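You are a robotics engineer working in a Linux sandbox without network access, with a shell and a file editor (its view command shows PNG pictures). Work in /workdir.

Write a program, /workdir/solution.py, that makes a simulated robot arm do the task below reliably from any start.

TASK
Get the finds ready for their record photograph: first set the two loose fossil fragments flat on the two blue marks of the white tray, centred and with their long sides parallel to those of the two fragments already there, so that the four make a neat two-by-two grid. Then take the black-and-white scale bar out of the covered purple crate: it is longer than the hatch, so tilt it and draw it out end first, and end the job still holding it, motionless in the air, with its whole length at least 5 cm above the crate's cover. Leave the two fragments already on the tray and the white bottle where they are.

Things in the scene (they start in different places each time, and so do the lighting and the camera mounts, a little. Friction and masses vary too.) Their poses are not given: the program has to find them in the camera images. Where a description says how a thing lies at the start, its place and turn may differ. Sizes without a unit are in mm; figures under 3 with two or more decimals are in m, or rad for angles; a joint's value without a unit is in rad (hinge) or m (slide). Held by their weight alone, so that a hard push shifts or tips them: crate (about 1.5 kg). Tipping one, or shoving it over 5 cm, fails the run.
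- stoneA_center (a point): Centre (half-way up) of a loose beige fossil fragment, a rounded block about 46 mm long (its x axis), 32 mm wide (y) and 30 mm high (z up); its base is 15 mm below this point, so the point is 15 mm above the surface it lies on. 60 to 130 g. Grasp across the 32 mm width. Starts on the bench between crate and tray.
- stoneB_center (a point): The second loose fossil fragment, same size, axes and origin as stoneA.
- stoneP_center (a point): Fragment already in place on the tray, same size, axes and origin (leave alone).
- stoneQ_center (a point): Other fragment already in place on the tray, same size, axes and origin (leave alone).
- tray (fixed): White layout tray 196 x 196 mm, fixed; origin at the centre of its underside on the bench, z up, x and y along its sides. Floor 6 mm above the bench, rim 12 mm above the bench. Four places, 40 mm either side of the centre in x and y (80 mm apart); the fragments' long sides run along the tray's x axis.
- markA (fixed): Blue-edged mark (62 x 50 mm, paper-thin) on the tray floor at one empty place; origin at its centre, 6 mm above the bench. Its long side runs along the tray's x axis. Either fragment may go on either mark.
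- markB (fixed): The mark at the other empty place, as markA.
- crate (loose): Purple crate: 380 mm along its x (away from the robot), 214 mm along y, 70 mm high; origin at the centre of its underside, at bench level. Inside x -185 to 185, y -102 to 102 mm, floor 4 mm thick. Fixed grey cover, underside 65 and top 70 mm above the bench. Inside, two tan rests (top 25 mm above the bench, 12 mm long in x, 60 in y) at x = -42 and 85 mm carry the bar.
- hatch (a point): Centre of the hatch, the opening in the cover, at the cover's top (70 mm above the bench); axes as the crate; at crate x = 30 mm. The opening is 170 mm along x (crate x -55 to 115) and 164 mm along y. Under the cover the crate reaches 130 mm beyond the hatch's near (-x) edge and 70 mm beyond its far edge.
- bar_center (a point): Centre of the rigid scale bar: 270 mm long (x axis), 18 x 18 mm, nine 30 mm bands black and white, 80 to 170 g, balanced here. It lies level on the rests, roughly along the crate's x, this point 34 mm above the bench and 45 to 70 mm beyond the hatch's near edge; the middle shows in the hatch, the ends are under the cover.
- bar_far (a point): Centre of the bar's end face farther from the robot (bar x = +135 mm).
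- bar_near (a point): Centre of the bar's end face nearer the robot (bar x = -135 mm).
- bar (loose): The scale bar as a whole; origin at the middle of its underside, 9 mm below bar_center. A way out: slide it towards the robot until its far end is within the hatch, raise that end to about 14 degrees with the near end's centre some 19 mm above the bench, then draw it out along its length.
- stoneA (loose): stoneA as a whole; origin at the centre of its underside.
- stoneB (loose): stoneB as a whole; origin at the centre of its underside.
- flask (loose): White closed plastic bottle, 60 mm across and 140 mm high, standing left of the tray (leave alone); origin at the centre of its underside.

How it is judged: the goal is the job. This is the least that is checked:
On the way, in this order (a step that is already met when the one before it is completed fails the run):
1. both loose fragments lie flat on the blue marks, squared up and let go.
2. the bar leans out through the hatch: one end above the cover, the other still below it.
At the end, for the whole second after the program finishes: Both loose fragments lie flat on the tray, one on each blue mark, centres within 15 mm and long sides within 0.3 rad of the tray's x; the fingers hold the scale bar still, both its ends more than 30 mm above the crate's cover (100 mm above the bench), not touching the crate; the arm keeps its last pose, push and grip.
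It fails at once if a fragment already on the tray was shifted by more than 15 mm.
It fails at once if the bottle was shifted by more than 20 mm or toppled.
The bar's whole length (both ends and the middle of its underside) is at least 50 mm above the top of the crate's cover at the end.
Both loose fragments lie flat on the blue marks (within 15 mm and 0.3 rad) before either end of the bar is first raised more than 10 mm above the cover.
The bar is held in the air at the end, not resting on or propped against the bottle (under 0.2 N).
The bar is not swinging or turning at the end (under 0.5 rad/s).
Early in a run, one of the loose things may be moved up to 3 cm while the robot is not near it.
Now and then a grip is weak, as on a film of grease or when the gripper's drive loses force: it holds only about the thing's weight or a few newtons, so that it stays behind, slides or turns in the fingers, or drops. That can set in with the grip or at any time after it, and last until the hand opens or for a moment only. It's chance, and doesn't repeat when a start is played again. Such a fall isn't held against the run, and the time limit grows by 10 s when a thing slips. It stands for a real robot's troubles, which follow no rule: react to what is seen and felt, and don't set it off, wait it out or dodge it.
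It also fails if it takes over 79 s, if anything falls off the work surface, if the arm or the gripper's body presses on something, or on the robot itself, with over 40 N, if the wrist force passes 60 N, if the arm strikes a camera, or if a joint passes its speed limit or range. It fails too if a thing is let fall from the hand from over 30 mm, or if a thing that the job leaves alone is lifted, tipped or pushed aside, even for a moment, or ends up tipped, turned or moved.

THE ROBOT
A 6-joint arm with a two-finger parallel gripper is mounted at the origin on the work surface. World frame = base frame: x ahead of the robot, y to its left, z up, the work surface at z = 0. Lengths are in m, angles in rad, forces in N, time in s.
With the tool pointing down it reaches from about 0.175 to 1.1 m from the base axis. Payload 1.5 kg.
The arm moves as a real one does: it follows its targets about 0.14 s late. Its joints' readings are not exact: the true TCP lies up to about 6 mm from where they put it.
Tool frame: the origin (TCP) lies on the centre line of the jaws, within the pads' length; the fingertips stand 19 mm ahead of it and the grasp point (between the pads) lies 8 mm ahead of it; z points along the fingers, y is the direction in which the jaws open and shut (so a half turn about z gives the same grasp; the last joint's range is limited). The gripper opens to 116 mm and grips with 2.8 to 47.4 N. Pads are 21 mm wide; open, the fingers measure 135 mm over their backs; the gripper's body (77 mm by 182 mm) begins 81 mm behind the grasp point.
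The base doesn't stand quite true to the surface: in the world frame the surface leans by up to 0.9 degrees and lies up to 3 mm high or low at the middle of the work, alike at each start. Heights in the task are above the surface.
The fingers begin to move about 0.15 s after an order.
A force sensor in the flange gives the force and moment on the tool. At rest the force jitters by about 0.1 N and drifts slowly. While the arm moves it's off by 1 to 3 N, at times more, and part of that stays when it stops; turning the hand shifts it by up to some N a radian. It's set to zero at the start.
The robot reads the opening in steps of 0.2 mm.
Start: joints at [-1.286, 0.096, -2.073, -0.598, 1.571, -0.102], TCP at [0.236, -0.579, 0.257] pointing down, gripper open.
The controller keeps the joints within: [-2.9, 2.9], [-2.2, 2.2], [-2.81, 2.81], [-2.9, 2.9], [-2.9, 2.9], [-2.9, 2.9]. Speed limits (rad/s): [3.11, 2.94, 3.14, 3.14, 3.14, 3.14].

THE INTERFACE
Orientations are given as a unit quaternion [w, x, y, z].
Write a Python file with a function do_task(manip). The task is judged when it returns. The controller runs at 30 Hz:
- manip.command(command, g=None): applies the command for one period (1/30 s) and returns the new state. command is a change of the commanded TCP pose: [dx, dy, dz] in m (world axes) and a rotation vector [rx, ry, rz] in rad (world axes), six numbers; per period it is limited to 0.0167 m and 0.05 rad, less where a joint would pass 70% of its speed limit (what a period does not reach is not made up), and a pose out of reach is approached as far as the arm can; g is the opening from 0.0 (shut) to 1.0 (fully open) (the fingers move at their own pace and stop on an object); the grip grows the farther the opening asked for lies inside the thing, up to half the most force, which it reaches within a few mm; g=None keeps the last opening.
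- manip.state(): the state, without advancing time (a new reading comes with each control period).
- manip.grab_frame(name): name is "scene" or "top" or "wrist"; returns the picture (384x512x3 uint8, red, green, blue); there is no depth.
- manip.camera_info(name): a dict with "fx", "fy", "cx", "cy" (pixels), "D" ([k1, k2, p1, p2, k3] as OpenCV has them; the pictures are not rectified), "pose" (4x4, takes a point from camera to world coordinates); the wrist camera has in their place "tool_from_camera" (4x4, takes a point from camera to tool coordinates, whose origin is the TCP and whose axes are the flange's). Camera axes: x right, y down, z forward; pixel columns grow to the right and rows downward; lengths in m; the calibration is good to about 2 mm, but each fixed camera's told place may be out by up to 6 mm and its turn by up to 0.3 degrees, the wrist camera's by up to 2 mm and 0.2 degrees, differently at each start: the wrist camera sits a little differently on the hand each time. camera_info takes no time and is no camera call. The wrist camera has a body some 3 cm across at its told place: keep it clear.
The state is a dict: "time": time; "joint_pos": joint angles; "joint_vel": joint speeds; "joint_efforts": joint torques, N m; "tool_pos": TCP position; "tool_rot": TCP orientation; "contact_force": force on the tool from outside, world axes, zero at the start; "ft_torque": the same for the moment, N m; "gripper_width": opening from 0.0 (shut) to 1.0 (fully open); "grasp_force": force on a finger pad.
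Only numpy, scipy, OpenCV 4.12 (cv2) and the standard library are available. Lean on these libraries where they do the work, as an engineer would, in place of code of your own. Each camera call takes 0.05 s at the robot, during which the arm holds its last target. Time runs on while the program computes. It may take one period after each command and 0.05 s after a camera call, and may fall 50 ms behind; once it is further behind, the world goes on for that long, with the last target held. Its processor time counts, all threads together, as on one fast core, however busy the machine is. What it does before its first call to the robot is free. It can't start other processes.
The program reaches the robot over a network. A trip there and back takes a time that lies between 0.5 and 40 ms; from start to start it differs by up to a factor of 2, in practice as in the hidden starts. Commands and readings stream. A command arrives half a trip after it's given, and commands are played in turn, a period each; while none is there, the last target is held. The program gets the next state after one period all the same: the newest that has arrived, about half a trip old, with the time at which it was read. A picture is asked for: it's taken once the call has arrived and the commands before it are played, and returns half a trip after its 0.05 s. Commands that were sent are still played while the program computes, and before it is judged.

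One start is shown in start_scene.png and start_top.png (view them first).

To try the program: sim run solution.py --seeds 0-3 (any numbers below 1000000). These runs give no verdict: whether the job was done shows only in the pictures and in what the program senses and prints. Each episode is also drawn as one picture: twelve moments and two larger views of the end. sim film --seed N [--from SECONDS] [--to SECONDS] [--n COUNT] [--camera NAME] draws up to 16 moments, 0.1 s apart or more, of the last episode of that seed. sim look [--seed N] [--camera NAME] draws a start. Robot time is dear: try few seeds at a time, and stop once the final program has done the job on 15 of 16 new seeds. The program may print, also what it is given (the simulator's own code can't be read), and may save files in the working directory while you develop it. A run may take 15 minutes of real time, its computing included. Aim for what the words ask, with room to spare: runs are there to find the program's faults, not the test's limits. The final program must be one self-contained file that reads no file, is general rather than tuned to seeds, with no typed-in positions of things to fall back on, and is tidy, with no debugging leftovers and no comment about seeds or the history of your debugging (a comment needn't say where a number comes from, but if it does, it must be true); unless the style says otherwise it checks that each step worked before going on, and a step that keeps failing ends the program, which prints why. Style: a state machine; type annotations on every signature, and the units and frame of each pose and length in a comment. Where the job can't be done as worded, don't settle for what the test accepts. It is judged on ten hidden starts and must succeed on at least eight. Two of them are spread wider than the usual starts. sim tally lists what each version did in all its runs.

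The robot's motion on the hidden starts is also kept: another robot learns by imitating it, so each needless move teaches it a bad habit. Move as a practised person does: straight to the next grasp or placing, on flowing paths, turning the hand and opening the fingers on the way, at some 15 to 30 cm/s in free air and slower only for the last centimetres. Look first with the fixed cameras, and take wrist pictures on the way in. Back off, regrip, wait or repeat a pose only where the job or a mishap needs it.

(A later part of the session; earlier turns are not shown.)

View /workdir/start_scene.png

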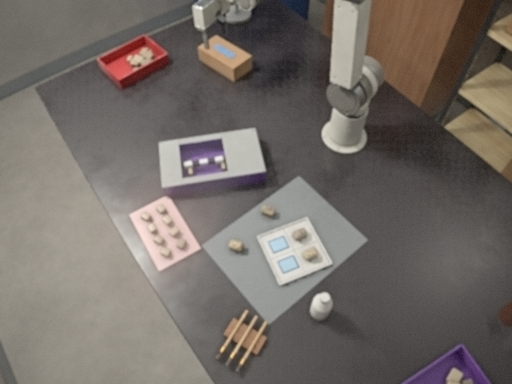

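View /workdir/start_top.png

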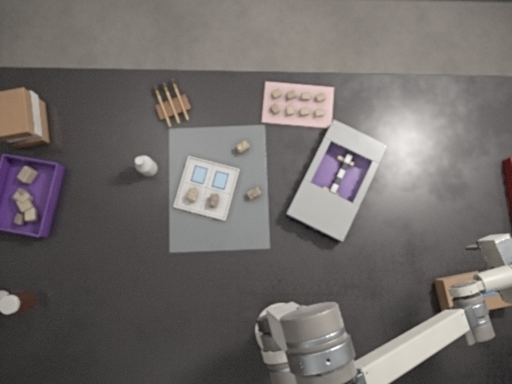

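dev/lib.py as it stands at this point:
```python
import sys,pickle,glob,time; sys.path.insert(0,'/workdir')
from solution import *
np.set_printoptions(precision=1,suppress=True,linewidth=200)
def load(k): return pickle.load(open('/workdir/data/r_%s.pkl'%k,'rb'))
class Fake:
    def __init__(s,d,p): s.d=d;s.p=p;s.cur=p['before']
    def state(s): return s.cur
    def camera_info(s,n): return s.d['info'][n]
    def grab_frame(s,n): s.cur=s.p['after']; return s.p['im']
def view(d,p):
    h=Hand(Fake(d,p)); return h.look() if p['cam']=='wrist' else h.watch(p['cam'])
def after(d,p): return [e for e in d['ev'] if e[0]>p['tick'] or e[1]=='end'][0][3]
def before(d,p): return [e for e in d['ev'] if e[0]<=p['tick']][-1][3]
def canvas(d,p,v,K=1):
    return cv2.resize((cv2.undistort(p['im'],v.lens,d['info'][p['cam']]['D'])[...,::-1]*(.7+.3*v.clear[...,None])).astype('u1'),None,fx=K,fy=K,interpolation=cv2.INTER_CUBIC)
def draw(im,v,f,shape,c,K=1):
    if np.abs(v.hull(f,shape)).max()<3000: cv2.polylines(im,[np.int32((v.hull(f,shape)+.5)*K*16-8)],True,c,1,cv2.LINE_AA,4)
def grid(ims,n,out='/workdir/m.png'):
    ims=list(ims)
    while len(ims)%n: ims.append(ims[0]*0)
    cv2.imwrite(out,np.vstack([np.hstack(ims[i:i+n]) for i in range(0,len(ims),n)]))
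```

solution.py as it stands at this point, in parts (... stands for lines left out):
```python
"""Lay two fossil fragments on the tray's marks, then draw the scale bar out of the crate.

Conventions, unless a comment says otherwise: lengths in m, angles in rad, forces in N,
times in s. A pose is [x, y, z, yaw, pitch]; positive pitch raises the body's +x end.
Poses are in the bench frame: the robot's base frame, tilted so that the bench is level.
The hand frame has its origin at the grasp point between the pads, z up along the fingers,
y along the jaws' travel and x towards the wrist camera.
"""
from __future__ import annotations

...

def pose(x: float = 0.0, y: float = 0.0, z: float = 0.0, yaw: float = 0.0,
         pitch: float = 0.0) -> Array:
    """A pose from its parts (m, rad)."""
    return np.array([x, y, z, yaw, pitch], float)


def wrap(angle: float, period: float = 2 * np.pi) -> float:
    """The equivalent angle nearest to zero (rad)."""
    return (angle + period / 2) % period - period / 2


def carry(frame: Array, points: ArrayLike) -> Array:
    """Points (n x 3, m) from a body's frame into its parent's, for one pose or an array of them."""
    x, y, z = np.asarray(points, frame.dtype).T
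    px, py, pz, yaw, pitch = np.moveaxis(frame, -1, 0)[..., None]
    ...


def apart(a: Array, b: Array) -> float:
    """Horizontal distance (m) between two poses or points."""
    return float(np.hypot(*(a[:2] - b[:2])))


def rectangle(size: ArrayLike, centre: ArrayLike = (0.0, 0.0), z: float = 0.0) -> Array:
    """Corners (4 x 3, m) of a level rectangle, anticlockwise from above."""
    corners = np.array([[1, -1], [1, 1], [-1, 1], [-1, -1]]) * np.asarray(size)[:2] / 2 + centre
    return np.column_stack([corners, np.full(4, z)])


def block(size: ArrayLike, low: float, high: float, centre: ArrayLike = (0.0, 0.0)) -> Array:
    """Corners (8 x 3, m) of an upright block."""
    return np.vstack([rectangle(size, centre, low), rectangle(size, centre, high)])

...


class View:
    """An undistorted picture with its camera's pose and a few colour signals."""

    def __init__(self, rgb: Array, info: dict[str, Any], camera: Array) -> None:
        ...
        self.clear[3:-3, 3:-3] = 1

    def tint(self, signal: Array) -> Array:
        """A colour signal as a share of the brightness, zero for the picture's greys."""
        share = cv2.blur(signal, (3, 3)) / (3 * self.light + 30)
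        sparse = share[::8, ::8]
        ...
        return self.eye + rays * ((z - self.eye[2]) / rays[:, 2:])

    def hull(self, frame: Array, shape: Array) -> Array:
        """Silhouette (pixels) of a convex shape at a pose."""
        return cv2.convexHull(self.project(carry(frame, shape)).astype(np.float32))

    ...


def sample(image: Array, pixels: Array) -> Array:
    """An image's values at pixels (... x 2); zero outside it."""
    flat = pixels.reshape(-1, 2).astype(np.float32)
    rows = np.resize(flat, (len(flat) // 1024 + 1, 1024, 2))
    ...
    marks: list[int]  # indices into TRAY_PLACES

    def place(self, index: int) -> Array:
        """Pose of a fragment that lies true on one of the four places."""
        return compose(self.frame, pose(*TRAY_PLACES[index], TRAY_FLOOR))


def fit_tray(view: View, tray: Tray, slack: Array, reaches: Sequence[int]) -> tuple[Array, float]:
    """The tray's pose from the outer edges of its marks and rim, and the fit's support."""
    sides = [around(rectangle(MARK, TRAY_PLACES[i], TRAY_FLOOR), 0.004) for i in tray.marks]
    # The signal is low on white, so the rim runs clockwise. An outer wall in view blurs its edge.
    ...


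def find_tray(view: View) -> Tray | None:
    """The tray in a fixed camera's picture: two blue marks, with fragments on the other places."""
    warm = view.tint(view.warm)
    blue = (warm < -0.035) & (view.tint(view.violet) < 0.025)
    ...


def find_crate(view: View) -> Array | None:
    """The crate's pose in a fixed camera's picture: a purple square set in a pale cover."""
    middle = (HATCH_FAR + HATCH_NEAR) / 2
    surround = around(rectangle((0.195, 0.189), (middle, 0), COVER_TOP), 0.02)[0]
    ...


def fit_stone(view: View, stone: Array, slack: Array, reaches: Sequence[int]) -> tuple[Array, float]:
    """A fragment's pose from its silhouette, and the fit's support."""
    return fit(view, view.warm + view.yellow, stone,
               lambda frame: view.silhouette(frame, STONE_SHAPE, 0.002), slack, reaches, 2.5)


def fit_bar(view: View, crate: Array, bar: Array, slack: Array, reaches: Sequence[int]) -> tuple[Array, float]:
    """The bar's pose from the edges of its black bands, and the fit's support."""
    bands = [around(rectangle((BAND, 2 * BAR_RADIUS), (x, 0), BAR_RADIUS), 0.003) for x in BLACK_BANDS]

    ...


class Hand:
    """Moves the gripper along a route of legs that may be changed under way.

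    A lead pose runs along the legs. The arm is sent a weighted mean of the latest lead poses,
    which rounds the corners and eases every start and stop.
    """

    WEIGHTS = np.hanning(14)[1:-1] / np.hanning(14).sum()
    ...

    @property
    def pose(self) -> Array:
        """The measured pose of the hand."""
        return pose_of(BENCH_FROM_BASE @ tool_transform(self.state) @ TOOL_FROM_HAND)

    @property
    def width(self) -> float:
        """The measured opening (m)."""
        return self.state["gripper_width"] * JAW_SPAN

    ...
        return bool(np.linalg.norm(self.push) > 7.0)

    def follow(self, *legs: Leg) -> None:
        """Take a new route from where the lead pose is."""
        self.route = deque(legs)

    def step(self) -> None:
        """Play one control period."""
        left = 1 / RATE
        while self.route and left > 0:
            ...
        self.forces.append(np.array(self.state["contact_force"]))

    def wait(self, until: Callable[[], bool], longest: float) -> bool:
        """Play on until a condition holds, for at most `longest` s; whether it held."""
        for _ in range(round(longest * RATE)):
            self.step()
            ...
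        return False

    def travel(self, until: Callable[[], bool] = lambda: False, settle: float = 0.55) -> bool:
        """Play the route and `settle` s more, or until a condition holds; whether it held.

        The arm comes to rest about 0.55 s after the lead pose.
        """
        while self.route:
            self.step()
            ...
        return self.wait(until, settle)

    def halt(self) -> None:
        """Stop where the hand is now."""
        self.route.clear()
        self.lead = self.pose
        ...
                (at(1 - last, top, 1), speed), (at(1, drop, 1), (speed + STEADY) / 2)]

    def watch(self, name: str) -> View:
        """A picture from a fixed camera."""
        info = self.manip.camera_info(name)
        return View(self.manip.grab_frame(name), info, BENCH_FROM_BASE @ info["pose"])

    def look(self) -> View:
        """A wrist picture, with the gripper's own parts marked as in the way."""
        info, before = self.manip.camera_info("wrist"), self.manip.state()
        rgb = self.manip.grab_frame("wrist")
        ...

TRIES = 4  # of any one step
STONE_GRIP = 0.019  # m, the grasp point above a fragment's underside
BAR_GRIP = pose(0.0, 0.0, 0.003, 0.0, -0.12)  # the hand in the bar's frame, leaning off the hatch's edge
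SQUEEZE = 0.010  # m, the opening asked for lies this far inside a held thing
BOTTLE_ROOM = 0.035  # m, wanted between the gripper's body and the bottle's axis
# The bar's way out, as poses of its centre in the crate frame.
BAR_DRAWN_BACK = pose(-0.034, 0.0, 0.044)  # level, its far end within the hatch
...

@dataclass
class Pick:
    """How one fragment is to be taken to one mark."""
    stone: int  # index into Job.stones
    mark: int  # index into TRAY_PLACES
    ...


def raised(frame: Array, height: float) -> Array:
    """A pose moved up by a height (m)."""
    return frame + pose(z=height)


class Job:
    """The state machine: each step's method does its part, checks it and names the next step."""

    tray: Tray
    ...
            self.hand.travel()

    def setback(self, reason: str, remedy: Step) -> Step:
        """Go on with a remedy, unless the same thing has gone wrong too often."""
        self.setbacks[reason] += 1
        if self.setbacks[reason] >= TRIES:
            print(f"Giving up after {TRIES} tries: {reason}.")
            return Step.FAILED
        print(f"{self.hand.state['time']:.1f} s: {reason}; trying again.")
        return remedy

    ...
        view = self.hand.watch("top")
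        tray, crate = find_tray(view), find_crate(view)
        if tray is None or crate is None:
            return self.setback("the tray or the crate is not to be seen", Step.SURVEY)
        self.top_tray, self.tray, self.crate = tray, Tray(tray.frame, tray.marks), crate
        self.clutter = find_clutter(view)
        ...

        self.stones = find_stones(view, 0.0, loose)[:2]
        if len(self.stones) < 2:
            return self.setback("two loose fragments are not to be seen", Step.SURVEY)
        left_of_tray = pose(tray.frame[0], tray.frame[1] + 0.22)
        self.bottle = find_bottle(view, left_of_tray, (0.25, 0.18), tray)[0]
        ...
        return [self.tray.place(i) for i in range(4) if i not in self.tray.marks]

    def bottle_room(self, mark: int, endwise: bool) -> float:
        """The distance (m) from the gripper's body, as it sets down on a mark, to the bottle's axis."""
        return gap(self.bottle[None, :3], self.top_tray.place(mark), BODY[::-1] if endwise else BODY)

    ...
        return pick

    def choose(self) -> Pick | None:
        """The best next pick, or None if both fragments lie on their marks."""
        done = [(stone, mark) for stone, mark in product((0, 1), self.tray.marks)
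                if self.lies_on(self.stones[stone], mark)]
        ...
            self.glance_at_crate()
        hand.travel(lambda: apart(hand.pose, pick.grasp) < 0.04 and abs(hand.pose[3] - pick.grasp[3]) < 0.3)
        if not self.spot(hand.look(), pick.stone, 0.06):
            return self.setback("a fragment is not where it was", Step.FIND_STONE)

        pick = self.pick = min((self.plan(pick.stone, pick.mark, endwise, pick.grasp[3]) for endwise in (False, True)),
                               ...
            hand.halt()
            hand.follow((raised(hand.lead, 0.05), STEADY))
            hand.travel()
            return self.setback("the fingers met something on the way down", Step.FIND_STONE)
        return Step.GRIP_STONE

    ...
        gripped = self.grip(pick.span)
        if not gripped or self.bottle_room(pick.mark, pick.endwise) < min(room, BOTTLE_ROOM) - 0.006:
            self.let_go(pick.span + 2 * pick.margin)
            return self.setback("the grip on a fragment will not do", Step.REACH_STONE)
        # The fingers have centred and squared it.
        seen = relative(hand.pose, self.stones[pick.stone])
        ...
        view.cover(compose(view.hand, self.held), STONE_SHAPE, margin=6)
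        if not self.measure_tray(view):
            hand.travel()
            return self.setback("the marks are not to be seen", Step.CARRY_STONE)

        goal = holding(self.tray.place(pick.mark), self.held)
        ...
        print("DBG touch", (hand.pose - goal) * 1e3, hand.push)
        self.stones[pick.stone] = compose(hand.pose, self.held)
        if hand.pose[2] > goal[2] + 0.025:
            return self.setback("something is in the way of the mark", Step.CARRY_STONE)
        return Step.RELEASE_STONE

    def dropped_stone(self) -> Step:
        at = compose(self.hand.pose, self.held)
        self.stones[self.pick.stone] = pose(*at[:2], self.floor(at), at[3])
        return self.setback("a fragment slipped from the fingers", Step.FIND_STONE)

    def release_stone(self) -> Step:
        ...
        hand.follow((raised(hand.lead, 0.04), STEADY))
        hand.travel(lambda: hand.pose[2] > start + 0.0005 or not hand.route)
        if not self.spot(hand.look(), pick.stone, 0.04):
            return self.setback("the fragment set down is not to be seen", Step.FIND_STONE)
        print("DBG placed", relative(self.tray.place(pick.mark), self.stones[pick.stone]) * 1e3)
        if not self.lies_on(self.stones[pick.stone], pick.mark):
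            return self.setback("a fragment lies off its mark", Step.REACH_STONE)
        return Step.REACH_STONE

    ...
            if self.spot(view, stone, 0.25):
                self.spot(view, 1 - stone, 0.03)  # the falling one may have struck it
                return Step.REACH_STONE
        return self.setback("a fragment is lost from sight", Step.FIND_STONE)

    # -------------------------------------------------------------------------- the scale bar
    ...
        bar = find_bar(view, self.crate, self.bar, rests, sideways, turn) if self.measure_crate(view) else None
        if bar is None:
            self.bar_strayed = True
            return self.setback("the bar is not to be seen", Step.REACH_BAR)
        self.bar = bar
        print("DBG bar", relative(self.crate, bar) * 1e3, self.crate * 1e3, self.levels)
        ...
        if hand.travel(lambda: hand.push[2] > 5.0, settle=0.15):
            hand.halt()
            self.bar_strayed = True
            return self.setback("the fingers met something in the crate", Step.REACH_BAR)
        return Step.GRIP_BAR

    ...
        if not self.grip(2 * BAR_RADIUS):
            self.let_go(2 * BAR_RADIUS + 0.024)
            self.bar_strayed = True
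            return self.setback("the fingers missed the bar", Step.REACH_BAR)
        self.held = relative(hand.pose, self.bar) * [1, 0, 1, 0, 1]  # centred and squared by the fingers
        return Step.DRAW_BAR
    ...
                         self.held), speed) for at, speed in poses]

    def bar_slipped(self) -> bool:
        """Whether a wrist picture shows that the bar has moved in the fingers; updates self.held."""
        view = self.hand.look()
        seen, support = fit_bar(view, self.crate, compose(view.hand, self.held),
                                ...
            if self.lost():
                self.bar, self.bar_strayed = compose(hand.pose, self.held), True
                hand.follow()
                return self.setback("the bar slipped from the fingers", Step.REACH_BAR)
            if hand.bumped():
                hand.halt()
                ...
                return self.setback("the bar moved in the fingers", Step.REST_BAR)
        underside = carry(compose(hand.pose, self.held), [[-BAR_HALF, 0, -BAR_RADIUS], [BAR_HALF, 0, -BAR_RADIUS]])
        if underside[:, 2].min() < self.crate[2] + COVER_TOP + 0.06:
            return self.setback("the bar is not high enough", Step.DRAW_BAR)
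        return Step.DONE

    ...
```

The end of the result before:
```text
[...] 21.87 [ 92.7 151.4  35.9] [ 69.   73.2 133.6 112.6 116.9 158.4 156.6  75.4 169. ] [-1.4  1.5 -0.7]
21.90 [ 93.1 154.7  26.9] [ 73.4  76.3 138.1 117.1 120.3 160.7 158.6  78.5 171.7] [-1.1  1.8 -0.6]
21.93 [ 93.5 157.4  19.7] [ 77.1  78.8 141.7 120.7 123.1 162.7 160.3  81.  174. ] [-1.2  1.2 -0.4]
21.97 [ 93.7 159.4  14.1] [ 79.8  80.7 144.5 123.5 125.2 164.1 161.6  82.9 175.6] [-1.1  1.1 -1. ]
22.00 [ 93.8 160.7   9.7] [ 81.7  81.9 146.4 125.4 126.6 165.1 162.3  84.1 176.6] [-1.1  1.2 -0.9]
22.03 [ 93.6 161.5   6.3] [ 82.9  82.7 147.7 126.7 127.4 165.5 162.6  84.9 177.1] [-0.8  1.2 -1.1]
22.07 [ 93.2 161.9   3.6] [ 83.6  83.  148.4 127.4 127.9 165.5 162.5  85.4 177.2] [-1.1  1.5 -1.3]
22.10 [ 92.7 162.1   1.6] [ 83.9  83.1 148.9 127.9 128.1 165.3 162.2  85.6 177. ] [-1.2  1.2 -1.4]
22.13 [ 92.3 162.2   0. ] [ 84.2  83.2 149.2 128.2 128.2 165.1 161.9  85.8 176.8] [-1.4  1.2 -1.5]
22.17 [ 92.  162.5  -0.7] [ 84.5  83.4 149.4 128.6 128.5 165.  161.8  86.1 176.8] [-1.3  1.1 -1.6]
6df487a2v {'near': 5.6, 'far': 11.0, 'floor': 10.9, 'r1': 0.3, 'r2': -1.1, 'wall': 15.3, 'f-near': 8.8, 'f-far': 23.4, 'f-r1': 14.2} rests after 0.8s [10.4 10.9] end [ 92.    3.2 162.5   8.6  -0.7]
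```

```bash
cd /workdir; cat > dev/shape.py <<'E'
from lib import *
import solution as S
cases=[]
for k in '7478b23b c63bb72d e100c000 6df487a2 2bc8ddf2'.split():
    d=load(k)
    for p in d['pics']:
        if p['tag'] in('release_stone','reach_stone'):
            v=view(d,p); a=after(d,p); z=a['tray'][2]+.006 if p['tag']=='release_stone' else 0.001
            for s in find_stones(v,z,lambda q:apart(q,v.hand)<.06): cases.append((v,s,p['tag']))
print(len(cases))
res=[]
for L,W,H,b in product((.044,.045,.046),(.030,.031,.032),(.026,.028,.030),(.002,.0035)):
    sz=np.array([L,W,H]); S.STONE_SHAPE=np.vstack([block(sz[:2]-2*b*(1-ax[:2]),b*(1-ax[2]),H-b*(1-ax[2])) for ax in np.eye(3)])
    res.append((np.mean([fit_stone(v,s,pose(.004,.004,0,.1),(4,2))[1] for v,s,_ in cases]),L,W,H,b))
for r in sorted(res)[::-1][:10]: print(r)
print([r for r in res if r[1:4]==(.046,.032,.030)])
E
python3 dev/shape.py; for s in $(seq 100 219); do f=$(sim look --seed $s --camera top | awk '{print $2}'); mv $f data/top_$s.png; done; for s in $(seq 0 23); do f=$(sim look --seed $s --camera scene | awk '{print $2}'); mv $f data/scene_$s.png; done
```

```text
20
(np.float64(0.8706845238095239), 0.046, 0.031, 0.03, 0.0035)
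(np.float64(0.8598628556780312), 0.045, 0.031, 0.03, 0.0035)
(np.float64(0.8480542136339239), 0.046, 0.032, 0.028, 0.0035)
(np.float64(0.834369392463471), 0.045, 0.032, 0.03, 0.0035)
(np.float64(0.8204289732770746), 0.045, 0.032, 0.028, 0.0035)
(np.float64(0.8181547619047619), 0.045, 0.031, 0.028, 0.002)
(np.float64(0.8145061728395062), 0.044, 0.032, 0.03, 0.0035)
(np.float64(0.8125652586616043), 0.044, 0.031, 0.03, 0.002)
(np.float64(0.8085748792270531), 0.046, 0.031, 0.028, 0.0035)
(np.float64(0.8084821428571429), 0.044, 0.031, 0.028, 0.002)
[(np.float64(0.6268863636363636), 0.046, 0.032, 0.03, 0.002), (np.float64(0.8057414215686274), 0.046, 0.032, 0.03, 0.0035)]
```

```bash
cd /workdir; cp solution.py dev/v1.py; cat > solution.py <<'E'
"""Lay two fossil fragments on the tray's marks, then draw the scale bar out of the crate.

Conventions, unless a comment says otherwise: lengths in m, angles in rad, forces in N,
times in s. A pose is [x, y, z, yaw, pitch]; positive pitch raises the body's +x end.
Poses and points are in the bench frame: the robot's base frame, tilted so that the bench
is the plane z = 0. The hand frame has its origin at the grasp point between the pads,
z up along the fingers, y along the jaws' travel and x towards the wrist camera.
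"""
from __future__ import annotations

from collections import Counter, deque
from collections.abc import Callable, Iterator, Sequence
from dataclasses import dataclass, replace
from enum import Enum, auto
from itertools import permutations, product
from typing import Any

import cv2
import numpy as np
from numpy.typing import ArrayLike
from scipy.optimize import least_squares
from scipy.spatial.transform import Rotation, Slerp

cv2.setNumThreads(1)
Array = np.ndarray

# The things' sizes: m, each in its own frame.
STONE = np.array([0.046, 0.032, 0.030])  # origin at the centre of the underside
TRAY = np.array([0.196, 0.196])  # origin at the centre of the underside
TRAY_FLOOR, TRAY_RIM = 0.006, 0.012  # z
TRAY_PLACES = np.array([[0.04, 0.04], [0.04, -0.04], [-0.04, 0.04], [-0.04, -0.04]])
MARK = np.array([0.062, 0.050])
CRATE = np.array([0.380, 0.214])  # origin at the centre of the underside
CRATE_FLOOR, COVER_UNDER, COVER_TOP = 0.004, 0.065, 0.070  # z
HATCH = np.array([0.170, 0.164])
HATCH_NEAR, HATCH_MIDDLE, HATCH_FAR = -0.055, 0.030, 0.115  # x
RESTS = ((-0.048, -0.036, 0.025), (0.079, 0.091, 0.025))  # from x, to x, z of the top
BAR_HALF, BAR_RADIUS = 0.135, 0.009  # half length, half thickness; origin at the centre
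BAND = 0.030  # length of a black or white band
BLACK_BANDS, WHITE_BANDS = (-0.12, -0.06, 0.0, 0.06, 0.12), (-0.09, -0.03, 0.03, 0.09)  # x of middles
BOTTLE_RINGS = ((0.030, 0.0), (0.030, 0.095), (0.015, 0.125), (0.015, 0.140))  # radius, z

# The gripper's sizes: m, hand frame.
JAW_SPAN = 0.116
FINGER = np.array([0.021, 0.010])  # in x and y
FINGERTIP = 0.011  # below the grasp point
BODY = np.array([0.077, 0.182])  # in x and y
BODY_ABOVE = 0.081  # the body's underside, above the grasp point
TOOL_FROM_HAND = np.array([[1.0, 0, 0, 0], [0, -1, 0, 0], [0, 0, -1, 0.008], [0, 0, 0, 1]])

# The base's fixed misalignment with the bench (rad about x, m in z), measured with the wrist
# camera and by touch.
BASE_FROM_BENCH = np.eye(4)
BASE_FROM_BENCH[:3, :3] = Rotation.from_euler("x", -0.0135).as_matrix()
BASE_FROM_BENCH[2, 3] = 0.005
BENCH_FROM_BASE = np.linalg.inv(BASE_FROM_BENCH)


# ---------------------------------------------------------------------------------- geometry

Outline = tuple[Array, Array]  # points (n x 3, m) and unit tangents, in a body's frame


def pose(x: float = 0.0, y: float = 0.0, z: float = 0.0, yaw: float = 0.0, pitch: float = 0.0) -> Array:
    """A pose from its parts (m, rad)."""
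    return np.array([x, y, z, yaw, pitch], float)


def raised(frame: Array, height: float) -> Array:
    """A pose moved up by a height (m)."""
    return frame + pose(z=height)


def at_height(frame: Array, z: float) -> Array:
    """A pose moved up or down to z (m)."""
    return raised(frame, z - frame[2])


def wrap(angle: float, period: float = 2 * np.pi) -> float:
    """The equivalent angle nearest to zero (rad)."""
    return (angle + period / 2) % period - period / 2


def apart(a: Array, b: Array) -> float:
    """Horizontal distance (m) between two poses or points."""
    return float(np.hypot(*(a[:2] - b[:2])))


def placed(frame: Array, points: ArrayLike) -> Array:
    """Points (n x 3, m) from a body's frame into its parent's, for one pose or an array of them."""
    x, y, z = np.asarray(points, float).T
    px, py, pz, yaw, pitch = np.moveaxis(frame, -1, 0)[..., None]
    ahead = x * np.cos(pitch) - z * np.sin(pitch)
    return np.stack([px + ahead * np.cos(yaw) - y * np.sin(yaw),
                     py + ahead * np.sin(yaw) + y * np.cos(yaw),
                     pz + x * np.sin(pitch) + z * np.cos(pitch)], axis=-1)


def inside(frame: Array, points: Array) -> Array:
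    """Points (... x 3, m) from the parent's frame into a body's."""
    return (points - frame[:3]) @ matrix(frame)[:3, :3]


def matrix(frame: Array) -> Array:
    """A pose as a 4x4 transform (m) from the body's frame to its parent's."""
    result = np.eye(4)
    result[:3, :3] = (placed(frame, np.eye(3)) - frame[:3]).T
    result[:3, 3] = frame[:3]
    return result


def pose_of(transform: Array) -> Array:
    """The pose of a 4x4 transform (m); any roll is dropped."""
    return pose(*transform[:3, 3], np.arctan2(-transform[0, 1], transform[1, 1]),
                np.arctan2(transform[2, 0], transform[2, 2]))


def compose(frame: Array, local: Array) -> Array:
    """A pose from a body's frame into its parent's."""
    return pose_of(matrix(frame) @ matrix(local))


def relative(frame: Array, other: Array) -> Array:
    """A pose from the parent's frame into a body's."""
    return pose_of(np.linalg.inv(matrix(frame)) @ matrix(other))


def holding(thing: Array, held: Array) -> Array:
    """The hand's pose that brings a thing, `held` at a pose in the hand frame, to a pose."""
    return pose_of(matrix(thing) @ np.linalg.inv(matrix(held)))


def varied(frames: Array, *ranges: ArrayLike) -> Array:
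    """Poses (n x 5) with every combination of offsets (m, rad) in x, y, z, yaw and pitch added."""
    offsets = np.stack(np.meshgrid(*ranges, *[0.0] * (5 - len(ranges))), axis=-1).reshape(-1, 5)
    return (frames.reshape(-1, 1, 5) + offsets).reshape(-1, 5)


def steps(reach: float, step: float) -> Array:
    """Values a step apart, from -reach to reach."""
    return step * np.arange(-round(reach / step), round(reach / step) + 1)


def rectangle(size: ArrayLike, centre: ArrayLike = (0.0, 0.0), z: float = 0.0) -> Array:
    """Corners (4 x 3, m) of a level rectangle, anticlockwise from above."""
    corners = np.array([[1, -1], [1, 1], [-1, 1], [-1, -1]]) * np.asarray(size)[:2] / 2 + centre
    return np.column_stack([corners, np.full(4, z)])


def block(size: ArrayLike, low: float, high: float, centre: ArrayLike = (0.0, 0.0)) -> Array:
    """Corners (8 x 3, m) of an upright block."""
    return np.vstack([rectangle(size, centre, low), rectangle(size, centre, high)])


def ring(radius: float, z: float) -> Array:
    """Points (16 x 3, m) on a level circle, anticlockwise from above."""
    angles = np.linspace(0, 2 * np.pi, 16, endpoint=False)
    return np.column_stack([radius * np.cos(angles), radius * np.sin(angles), np.full(16, z)])


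def around(polygon: Array, spacing: float) -> Outline:
    """Points about `spacing` (m) apart on the sides of a polygon (m), and the sides' directions."""
    sides = np.roll(polygon, -1, axis=0) - polygon
    lengths = np.linalg.norm(sides, axis=1)
    counts = np.maximum(1, np.round(lengths / spacing)).astype(int)
    side = np.repeat(np.arange(len(polygon)), counts)
    share = np.concatenate([(np.arange(n) + 1) / (n + 1) for n in counts])
    return polygon[side] + share[:, None] * sides[side], sides[side] / lengths[side, None]


def joined(outlines: Sequence[Outline]) -> Outline:
    return np.vstack([points for points, _ in outlines]), np.vstack([tangents for _, tangents in outlines])


def left_of(outline: Outline, point: Array) -> Array:
    """For each point of an outline, whether a point (m, same frame) is on its left, from above."""
    return np.cross(outline[1], point - outline[0])[:, 2] > 0


def beyond(points: Array, frame: Array, size: ArrayLike) -> Array:
    """Horizontal distances (m) of points or poses from a rectangle at a pose; negative inside it."""
    excess = np.abs(inside(frame, points[..., :3])[..., :2]) - np.asarray(size)[:2] / 2
    return np.linalg.norm(np.maximum(excess, 0), axis=-1) + np.minimum(excess.max(axis=-1), 0)


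def bar_ends(bar: Array) -> Array:
    """The centres (2 x 3, m) of the bar's near and far end, in the frame its pose is given in."""
    return placed(bar, [[-BAR_HALF, 0, 0], [BAR_HALF, 0, 0]])


def ends_out(bar: Array) -> int:
    """How many ends of the bar (pose in the crate frame) are out: none, the far one, or both."""
    near, far = bar_ends(bar)
    far_out = far[0] > HATCH_FAR and bar[2] + (HATCH_FAR - bar[0]) * np.tan(bar[4]) > COVER_UNDER
    return 2 if near[2] > COVER_TOP else int(far_out)


def resting_bar(x: float, out: int) -> Array:
    """The pose (crate frame) in which the bar lies lowest, its centre at x (m) and `out` ends out."""
    supports = [(-1.0, 1.0, CRATE_FLOOR), *RESTS, (HATCH_FAR, CRATE[0] / 2, COVER_TOP),
                (-CRATE[0] / 2, HATCH_NEAR, COVER_TOP)][:3 + out]
    pitch = np.radians(np.arange(-10, 40.1, 0.25))
    first = x + BAR_RADIUS * np.sin(pitch) - BAR_HALF * np.cos(pitch)  # x where the underside begins
    last = first + 2 * BAR_HALF * np.cos(pitch)
    z = np.zeros_like(pitch)
    for start, end, top in supports:
        for touch in (np.maximum(start, first), np.minimum(end, last)):
            needed = top + BAR_RADIUS / np.cos(pitch) - (touch - x) * np.tan(pitch)
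            z = np.where((start < last) & (end > first), np.maximum(z, needed), z)
    return pose(x, 0.0, z.min(), 0.0, pitch[z.argmin()])


# Corners of convex shapes: m, own frame.
BEVEL = 0.004  # of a fragment's edges
STONE_SHAPE = np.vstack([block(STONE - 2 * cut, cut[2], STONE[2] - cut[2]) for cut in BEVEL * (1 - np.eye(3))])
BOTTLE_SHAPE = np.vstack([ring(*section) for section in BOTTLE_RINGS])


# ---------------------------------------------------------------------------------- pictures

@dataclass
class Blob:
    hull: Array  # pixels
    frame: Array  # pose of the rectangle that bounds it, x along its longer side
    size: Array  # m, that rectangle's sides


class View:
    """An undistorted picture with its camera's pose and a few colour signals."""

    def __init__(self, rgb: Array, info: dict[str, Any], camera: Array) -> None:
        self.lens = np.array([[info["fx"], 0, info["cx"]], [0, info["fy"], info["cy"]], [0, 0, 1]])
        self.camera = camera  # 4x4 (m), camera frame to bench frame
        self.eye = camera[:3, 3]  # m
        self.hand = pose()  # for a wrist picture, the hand's pose when it was taken
        picture = cv2.undistort(rgb, self.lens, np.asarray(info["D"], float)).astype(np.float32)
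        red, green, self.blue = cv2.split(cv2.GaussianBlur(picture, (0, 0), 0.7))
        self.light = (red + green + self.blue) / 3
        self.shade = np.log(self.light + 10)
        self.warm = red - self.blue
        self.beige = red + green - 2 * self.blue
        self.violet = red + self.blue - 2 * green
        self.clear = np.zeros(self.light.shape, np.uint8)  # 1 where nothing known is in the way
        self.clear[3:-3, 3:-3] = 1

    def tint(self, signal: Array) -> Array:
        """A colour signal as a share of the brightness, zero for the picture's greys."""
        share = cv2.blur(signal, (3, 3)) / (3 * self.light + 30)
        sparse = share[::8, ::8]
        greys = sparse[np.abs(sparse) < 0.03]
        return share - (np.median(greys) if greys.size else 0.0)

    def project(self, frame: Array, points: ArrayLike) -> Array:
        """Pixels of a body's points (n x 3, m, its own frame), for one pose or an array of them."""
        scaled = (placed(frame, points) - self.eye) @ (self.camera[:3, :3] @ self.lens.T)
        return scaled[..., :2] / np.maximum(scaled[..., 2:], 0.01)

    def hull(self, frame: Array, shape: Array) -> Array:
        """Silhouette (pixels) of a convex shape at a pose."""
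        return cv2.convexHull(self.project(frame, shape).astype(np.float32))

    def hide(self, frame: Array, shape: Array, margin: int = 3) -> None:
        """Mark the silhouette of a shape at a pose, and a margin (pixels), as being in the way."""
        polygon = np.round(self.hull(frame, shape)).astype(np.int32)
        cv2.fillConvexPoly(self.clear, polygon, 0)
        cv2.polylines(self.clear, [polygon], True, 0, 2 * margin)

    def silhouette(self, frame: Array, shape: Array, spacing: float) -> Outline:
        """The edges that bound a convex shape at a pose, as points `spacing` (m) apart."""
        pixels = self.project(frame, shape).astype(np.float32)
        return around(shape[cv2.convexHull(pixels, clockwise=True, returnPoints=False).ravel()], spacing)

    def normals(self, frame: Array, outline: Outline) -> tuple[Array, Array]:
        """Pixels of an outline at a pose, and the unit normals on its right in the picture."""
        points, tangents = outline
        pixels = self.project(frame, points)
        ahead = self.project(frame, points + 0.001 * tangents) - pixels
        ahead /= np.linalg.norm(ahead, axis=-1, keepdims=True) + 1e-9
        return pixels, ahead[..., ::-1] * [-1, 1]

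    def blob(self, contour: Array, z: float) -> Blob:
        """A patch of the picture (pixels), measured as if it lay at height z (m)."""
        hull = cv2.convexHull(contour).astype(np.float32)
        rays = cv2.convertPointsToHomogeneous(hull)[:, 0] @ (self.camera[:3, :3] @ np.linalg.inv(self.lens)).T
        points = self.eye + rays * ((z - self.eye[2]) / rays[:, 2:])
        centre, size, degrees = cv2.minAreaRect(points[:, :2].astype(np.float32))
        return Blob(hull, pose(*centre, z, np.radians(degrees + 90 * (size[1] > size[0]))), np.sort(size)[::-1])

    def blobs(self, mask: Array, z: float, thinnest: int = 3, bridged: int = 3) -> Iterator[Blob]:
        """The patches of a mask at height z (m), without thin parts and with gaps bridged (pixels)."""
        mask = cv2.morphologyEx(mask.astype(np.uint8), cv2.MORPH_OPEN, np.ones((thinnest, thinnest)))
        mask = cv2.morphologyEx(mask, cv2.MORPH_CLOSE, np.ones((bridged, bridged)))
        for contour in cv2.findContours(mask, cv2.RETR_EXTERNAL, cv2.CHAIN_APPROX_SIMPLE)[0]:
            if cv2.contourArea(contour) > 20:
                yield self.blob(contour, z)


def sample(image: Array, pixels: Array) -> Array:
    """An image's values at pixels (... x 2); zero outside it."""
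    flat = pixels.reshape(-1, 2).astype(np.float32)
    rows = np.resize(flat, (len(flat) // 1024 + 1, 1024, 2))  # remap wants a two-dimensional map
    return cv2.remap(image, rows, None, cv2.INTER_LINEAR).ravel()[:len(flat)].reshape(pixels.shape[:-1])


def best_shift(view: View, signal: Array, start: Array, outline: Outline, reach: float) -> Array:
    """The pose within `reach` (m) of a start at which a signal falls most across a level outline."""
    points, tangents = (part[::2] for part in outline)
    right = 0.004 * np.cross(tangents, [0, 0, 1])
    guesses = varied(start, steps(reach, 0.005), steps(reach, 0.005))
    high, low = view.project(guesses, points - right), view.project(guesses, points + right)
    falls = np.clip((sample(signal, high) - sample(signal, low)) / 40, 0, 1)
    scores = np.mean(falls * sample(view.clear, high) * sample(view.clear, low), axis=1)
    return guesses[np.argmax(scores - 1.5 * np.linalg.norm(guesses - start, axis=1))]


def fit(view: View, signal: Array, start: Array, outline: Callable[[Array], Outline], slack: Array,
        reaches: Sequence[int], contrast: float) -> tuple[Array, float]:
    """Move a body from a starting pose until a signal falls from left to right across its outline.

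    slack: the start's likely error (m, rad, body frame), zero for what is held fixed.
    reaches: how far (pixels) edges are sought in each round. contrast: least fall per pixel.
    Returns the pose and its support: the share of the visible outline that lies on an edge.
    """
    if slack[0] > 0.01:  # too far off to follow edges
        start = best_shift(view, signal, start, outline(start), slack[0])
    free = np.flatnonzero(slack)
    amounts, support = np.zeros(len(free)), 0.0  # the change from the start, in units of the slack

    def moved(by: Array) -> Array:
        change = np.zeros(5)
        change[free] = by * slack[free]
        return np.concatenate([placed(start, [change[:3]])[0], start[3:] + change[3:]])

    for reach in reaches:
        points, tangents = outline(moved(amounts))
        if len(points) < 8:
            return start, 0.0
        pixels, normals = view.normals(moved(amounts), (points, tangents))
        probes = pixels[:, None] + np.arange(-reach - 1.5, reach + 2)[:, None] * normals[:, None]
        clear = sample(view.clear, probes)
        falls = -np.diff(sample(signal, probes), axis=1) * clear[:, 1:] * clear[:, :-1]
        rows, peak = np.arange(len(points)), falls[:, 1:-1].argmax(axis=1) + 1
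        before, top, after = (falls[rows, peak + k] for k in (-1, 0, 1))
        found = (top > contrast) & (top >= np.maximum(before, after))
        if found.sum() < 8:
            return start, 0.0
        shift = peak - reach - 1 + (after - before) / (2 * (2 * top - before - after) + 1e-6)
        edges = (pixels + shift[:, None] * normals)[found]

        def misses(by: Array) -> Array:
            across = np.sum((view.project(moved(by), points[found]) - edges) * normals[found], axis=1)
            return np.concatenate([across, by])

        result = least_squares(misses, amounts, loss="cauchy", f_scale=0.3 + reach / 5, max_nfev=6, ftol=1e-3)
        amounts = result.x
        visible = max(np.count_nonzero(clear[:, reach + 1]), len(points) / 3)
        support = float(np.sum(np.abs(result.fun[:len(edges)]) < 1.5) / visible)
    return moved(amounts), support


# ---------------------------------------------------------------------------------- finding things

@dataclass
class Tray:
    frame: Array  # pose
    marks: list[int]  # indices into TRAY_PLACES

    def place(self, index: int) -> Array:
        """Pose of a fragment that lies true on one of the four places."""
        return compose(self.frame, pose(*TRAY_PLACES[index], TRAY_FLOOR))

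    def taken(self) -> list[Array]:
        """Poses of the two fragments that are on the tray from the start."""
        return [self.place(index) for index in range(4) if index not in self.marks]


def fit_tray(view: View, tray: Tray, slack: Array, reaches: Sequence[int]) -> tuple[Array, float]:
    """The tray's pose from the outer edges of its marks and rim, and the fit's support."""
    marks = [around(rectangle(MARK, TRAY_PLACES[i], TRAY_FLOOR), 0.004) for i in tray.marks]
    rim = around(rectangle(TRAY, z=TRAY_RIM)[::-1], 0.012)  # clockwise: the signal is low on white
    sharp = ~left_of(rim, inside(tray.frame, view.eye))  # an outer wall in view blurs the rim's edge
    outline = joined([*marks, (rim[0][sharp], rim[1][sharp])])
    return fit(view, -view.warm - view.light / 2, tray.frame, lambda _: outline, slack, reaches, 3)


def find_tray(view: View) -> Tray | None:
    """The tray in a fixed camera's picture: two blue marks, with fragments on the other places."""
    warm = view.tint(view.warm)
    blue = (warm < -0.035) & (view.tint(view.violet) < 0.025)
    blobs = [blob for blob in view.blobs(blue, TRAY_FLOOR) if blob.size[1] > 0.035 and blob.size[0] < 0.085]
    best, best_score = None, 0.0
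    for (first, second), (i, j) in product(permutations(blobs, 2), permutations(range(4), 2)):
        seen, spacing = second.frame[:2] - first.frame[:2], TRAY_PLACES[j] - TRAY_PLACES[i]
        yaw = wrap(np.arctan2(seen[1], seen[0]) - np.arctan2(spacing[1], spacing[0]))
        if i > j or abs(np.hypot(*seen) - np.hypot(*spacing)) > 0.012 or abs(yaw) > np.pi / 2:
            continue
        tray = Tray(compose(pose(*first.frame[:2], 0.0, yaw), pose(*-TRAY_PLACES[i])), [i, j])
        if sample(warm, view.project(np.array(tray.taken()), [[0, 0, 0.02]])).min() < 0.01:
            continue
        edges = joined([around(rectangle(MARK - 0.002, TRAY_PLACES[k], TRAY_FLOOR), 0.005) for k in (i, j)])
        score = -np.maximum(sample(warm, view.project(tray.frame, edges[0])), -0.04).mean()
        if score > best_score:
            best, best_score = tray, score
    if best is not None:
        best.frame = fit_tray(view, best, pose(0.005, 0.005, 0, 0.05), (2, 2))[0]
    return best


def fit_crate(view: View, crate: Array, slack: Array, reaches: Sequence[int]) -> tuple[Array, float]:
    """The crate's pose from its cover's edges, round the hatch and outside, and the fit's support."""
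    # The outer edge runs clockwise: the signal is low on the cover.
    points, tangents = joined([around(rectangle(HATCH, (HATCH_MIDDLE, 0)), 0.007),
                               around(rectangle(CRATE)[::-1], 0.025)])
    # Where the cover's thin side is turned to the camera, its lower edge is the one that shows.
    points[:, 2] = np.where(left_of((points, tangents), inside(crate, view.eye)), COVER_UNDER, COVER_TOP)
    return fit(view, view.violet - view.light / 4, crate, lambda _: (points, tangents), slack, reaches, 4)


def find_crate(view: View) -> Array | None:
    """The crate's pose in a fixed camera's picture: a purple square set in a pale cover."""
    best, best_support = None, 0.4
    for blob in view.blobs(view.tint(view.violet) > 0.035, COVER_TOP, thinnest=9, bridged=17):
        if np.abs(blob.size - HATCH).max() > 0.06:
            continue
        for yaw in blob.frame[3] + np.arange(4) * np.pi / 2:
            frame = compose(pose(*blob.frame[:2], 0.0, yaw), pose(-HATCH_MIDDLE))
            if frame[:2] @ [np.cos(yaw), np.sin(yaw)] > 0:  # its x points away from the robot
                frame, support = fit_crate(view, frame, pose(0.01, 0.01, 0, 0.1), (8, 4, 2))
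                if support > best_support:
                    best, best_support = frame, support
    return best


def fit_stone(view: View, stone: Array, slack: Array, reaches: Sequence[int]) -> tuple[Array, float]:
    """A fragment's pose from its silhouette, and the fit's support."""
    return fit(view, view.beige, stone, lambda at: view.silhouette(at, STONE_SHAPE, 0.002), slack, reaches, 2.5)


def overlap(a: Array, b: Array) -> float:
    """Intersection over union of two convex polygons (pixels)."""
    common = cv2.intersectConvexConvex(a, b)[0]
    return common / (cv2.contourArea(a) + cv2.contourArea(b) - common)


def single_stones(view: View, blob: Blob, z: float) -> list[Blob]:
    """A blob as it is, or halved if it is as large as two fragments that stand at height z (m)."""
    if cv2.contourArea(blob.hull) < 1.55 * cv2.contourArea(view.hull(at_height(blob.frame, z), STONE_SHAPE)):
        return [blob]
    halves = (view.hull(blob.frame, rectangle((0.1, 0.1), (side * 0.05, 0))) for side in (-1, 1))
    return [view.blob(cv2.intersectConvexConvex(blob.hull, half)[1], blob.frame[2]) for half in halves]


def find_stones(view: View, floor: Callable[[Array], float], wanted: Callable[[Array], bool]) -> list[Array]:
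    """Poses of the fragments at wanted places, best match first. floor: the z (m) under a place."""
    beige = (view.tint(view.beige) > 0.04) & (view.tint(view.violet) < 0.022) & (view.clear > 0)
    reach = int(0.004 * view.lens[0, 0] / view.eye[2]) + 1  # pixels
    matches = []
    for patch in view.blobs(beige, STONE[2] / 2):
        if patch.size[1] < 0.02 or patch.size[0] > 0.13 or not wanted(patch.frame):
            continue
        z = floor(patch.frame)
        for blob in single_stones(view, view.blob(patch.hull, z + STONE[2] / 2), z):
            guesses = [pose(*blob.frame[:2], z, yaw) for yaw in np.linspace(0, np.pi, 12, endpoint=False)]
            overlaps = [overlap(view.hull(guess, STONE_SHAPE), blob.hull) for guess in guesses]
            stone, support = fit_stone(view, guesses[np.argmax(overlaps)], pose(0.005, 0.005, 0, 0.2),
                                       (reach + 1, reach // 2 + 1, 2))
            if max(overlaps) > 0.45 and support > 0.35:
                matches.append((max(overlaps) * support, stone))
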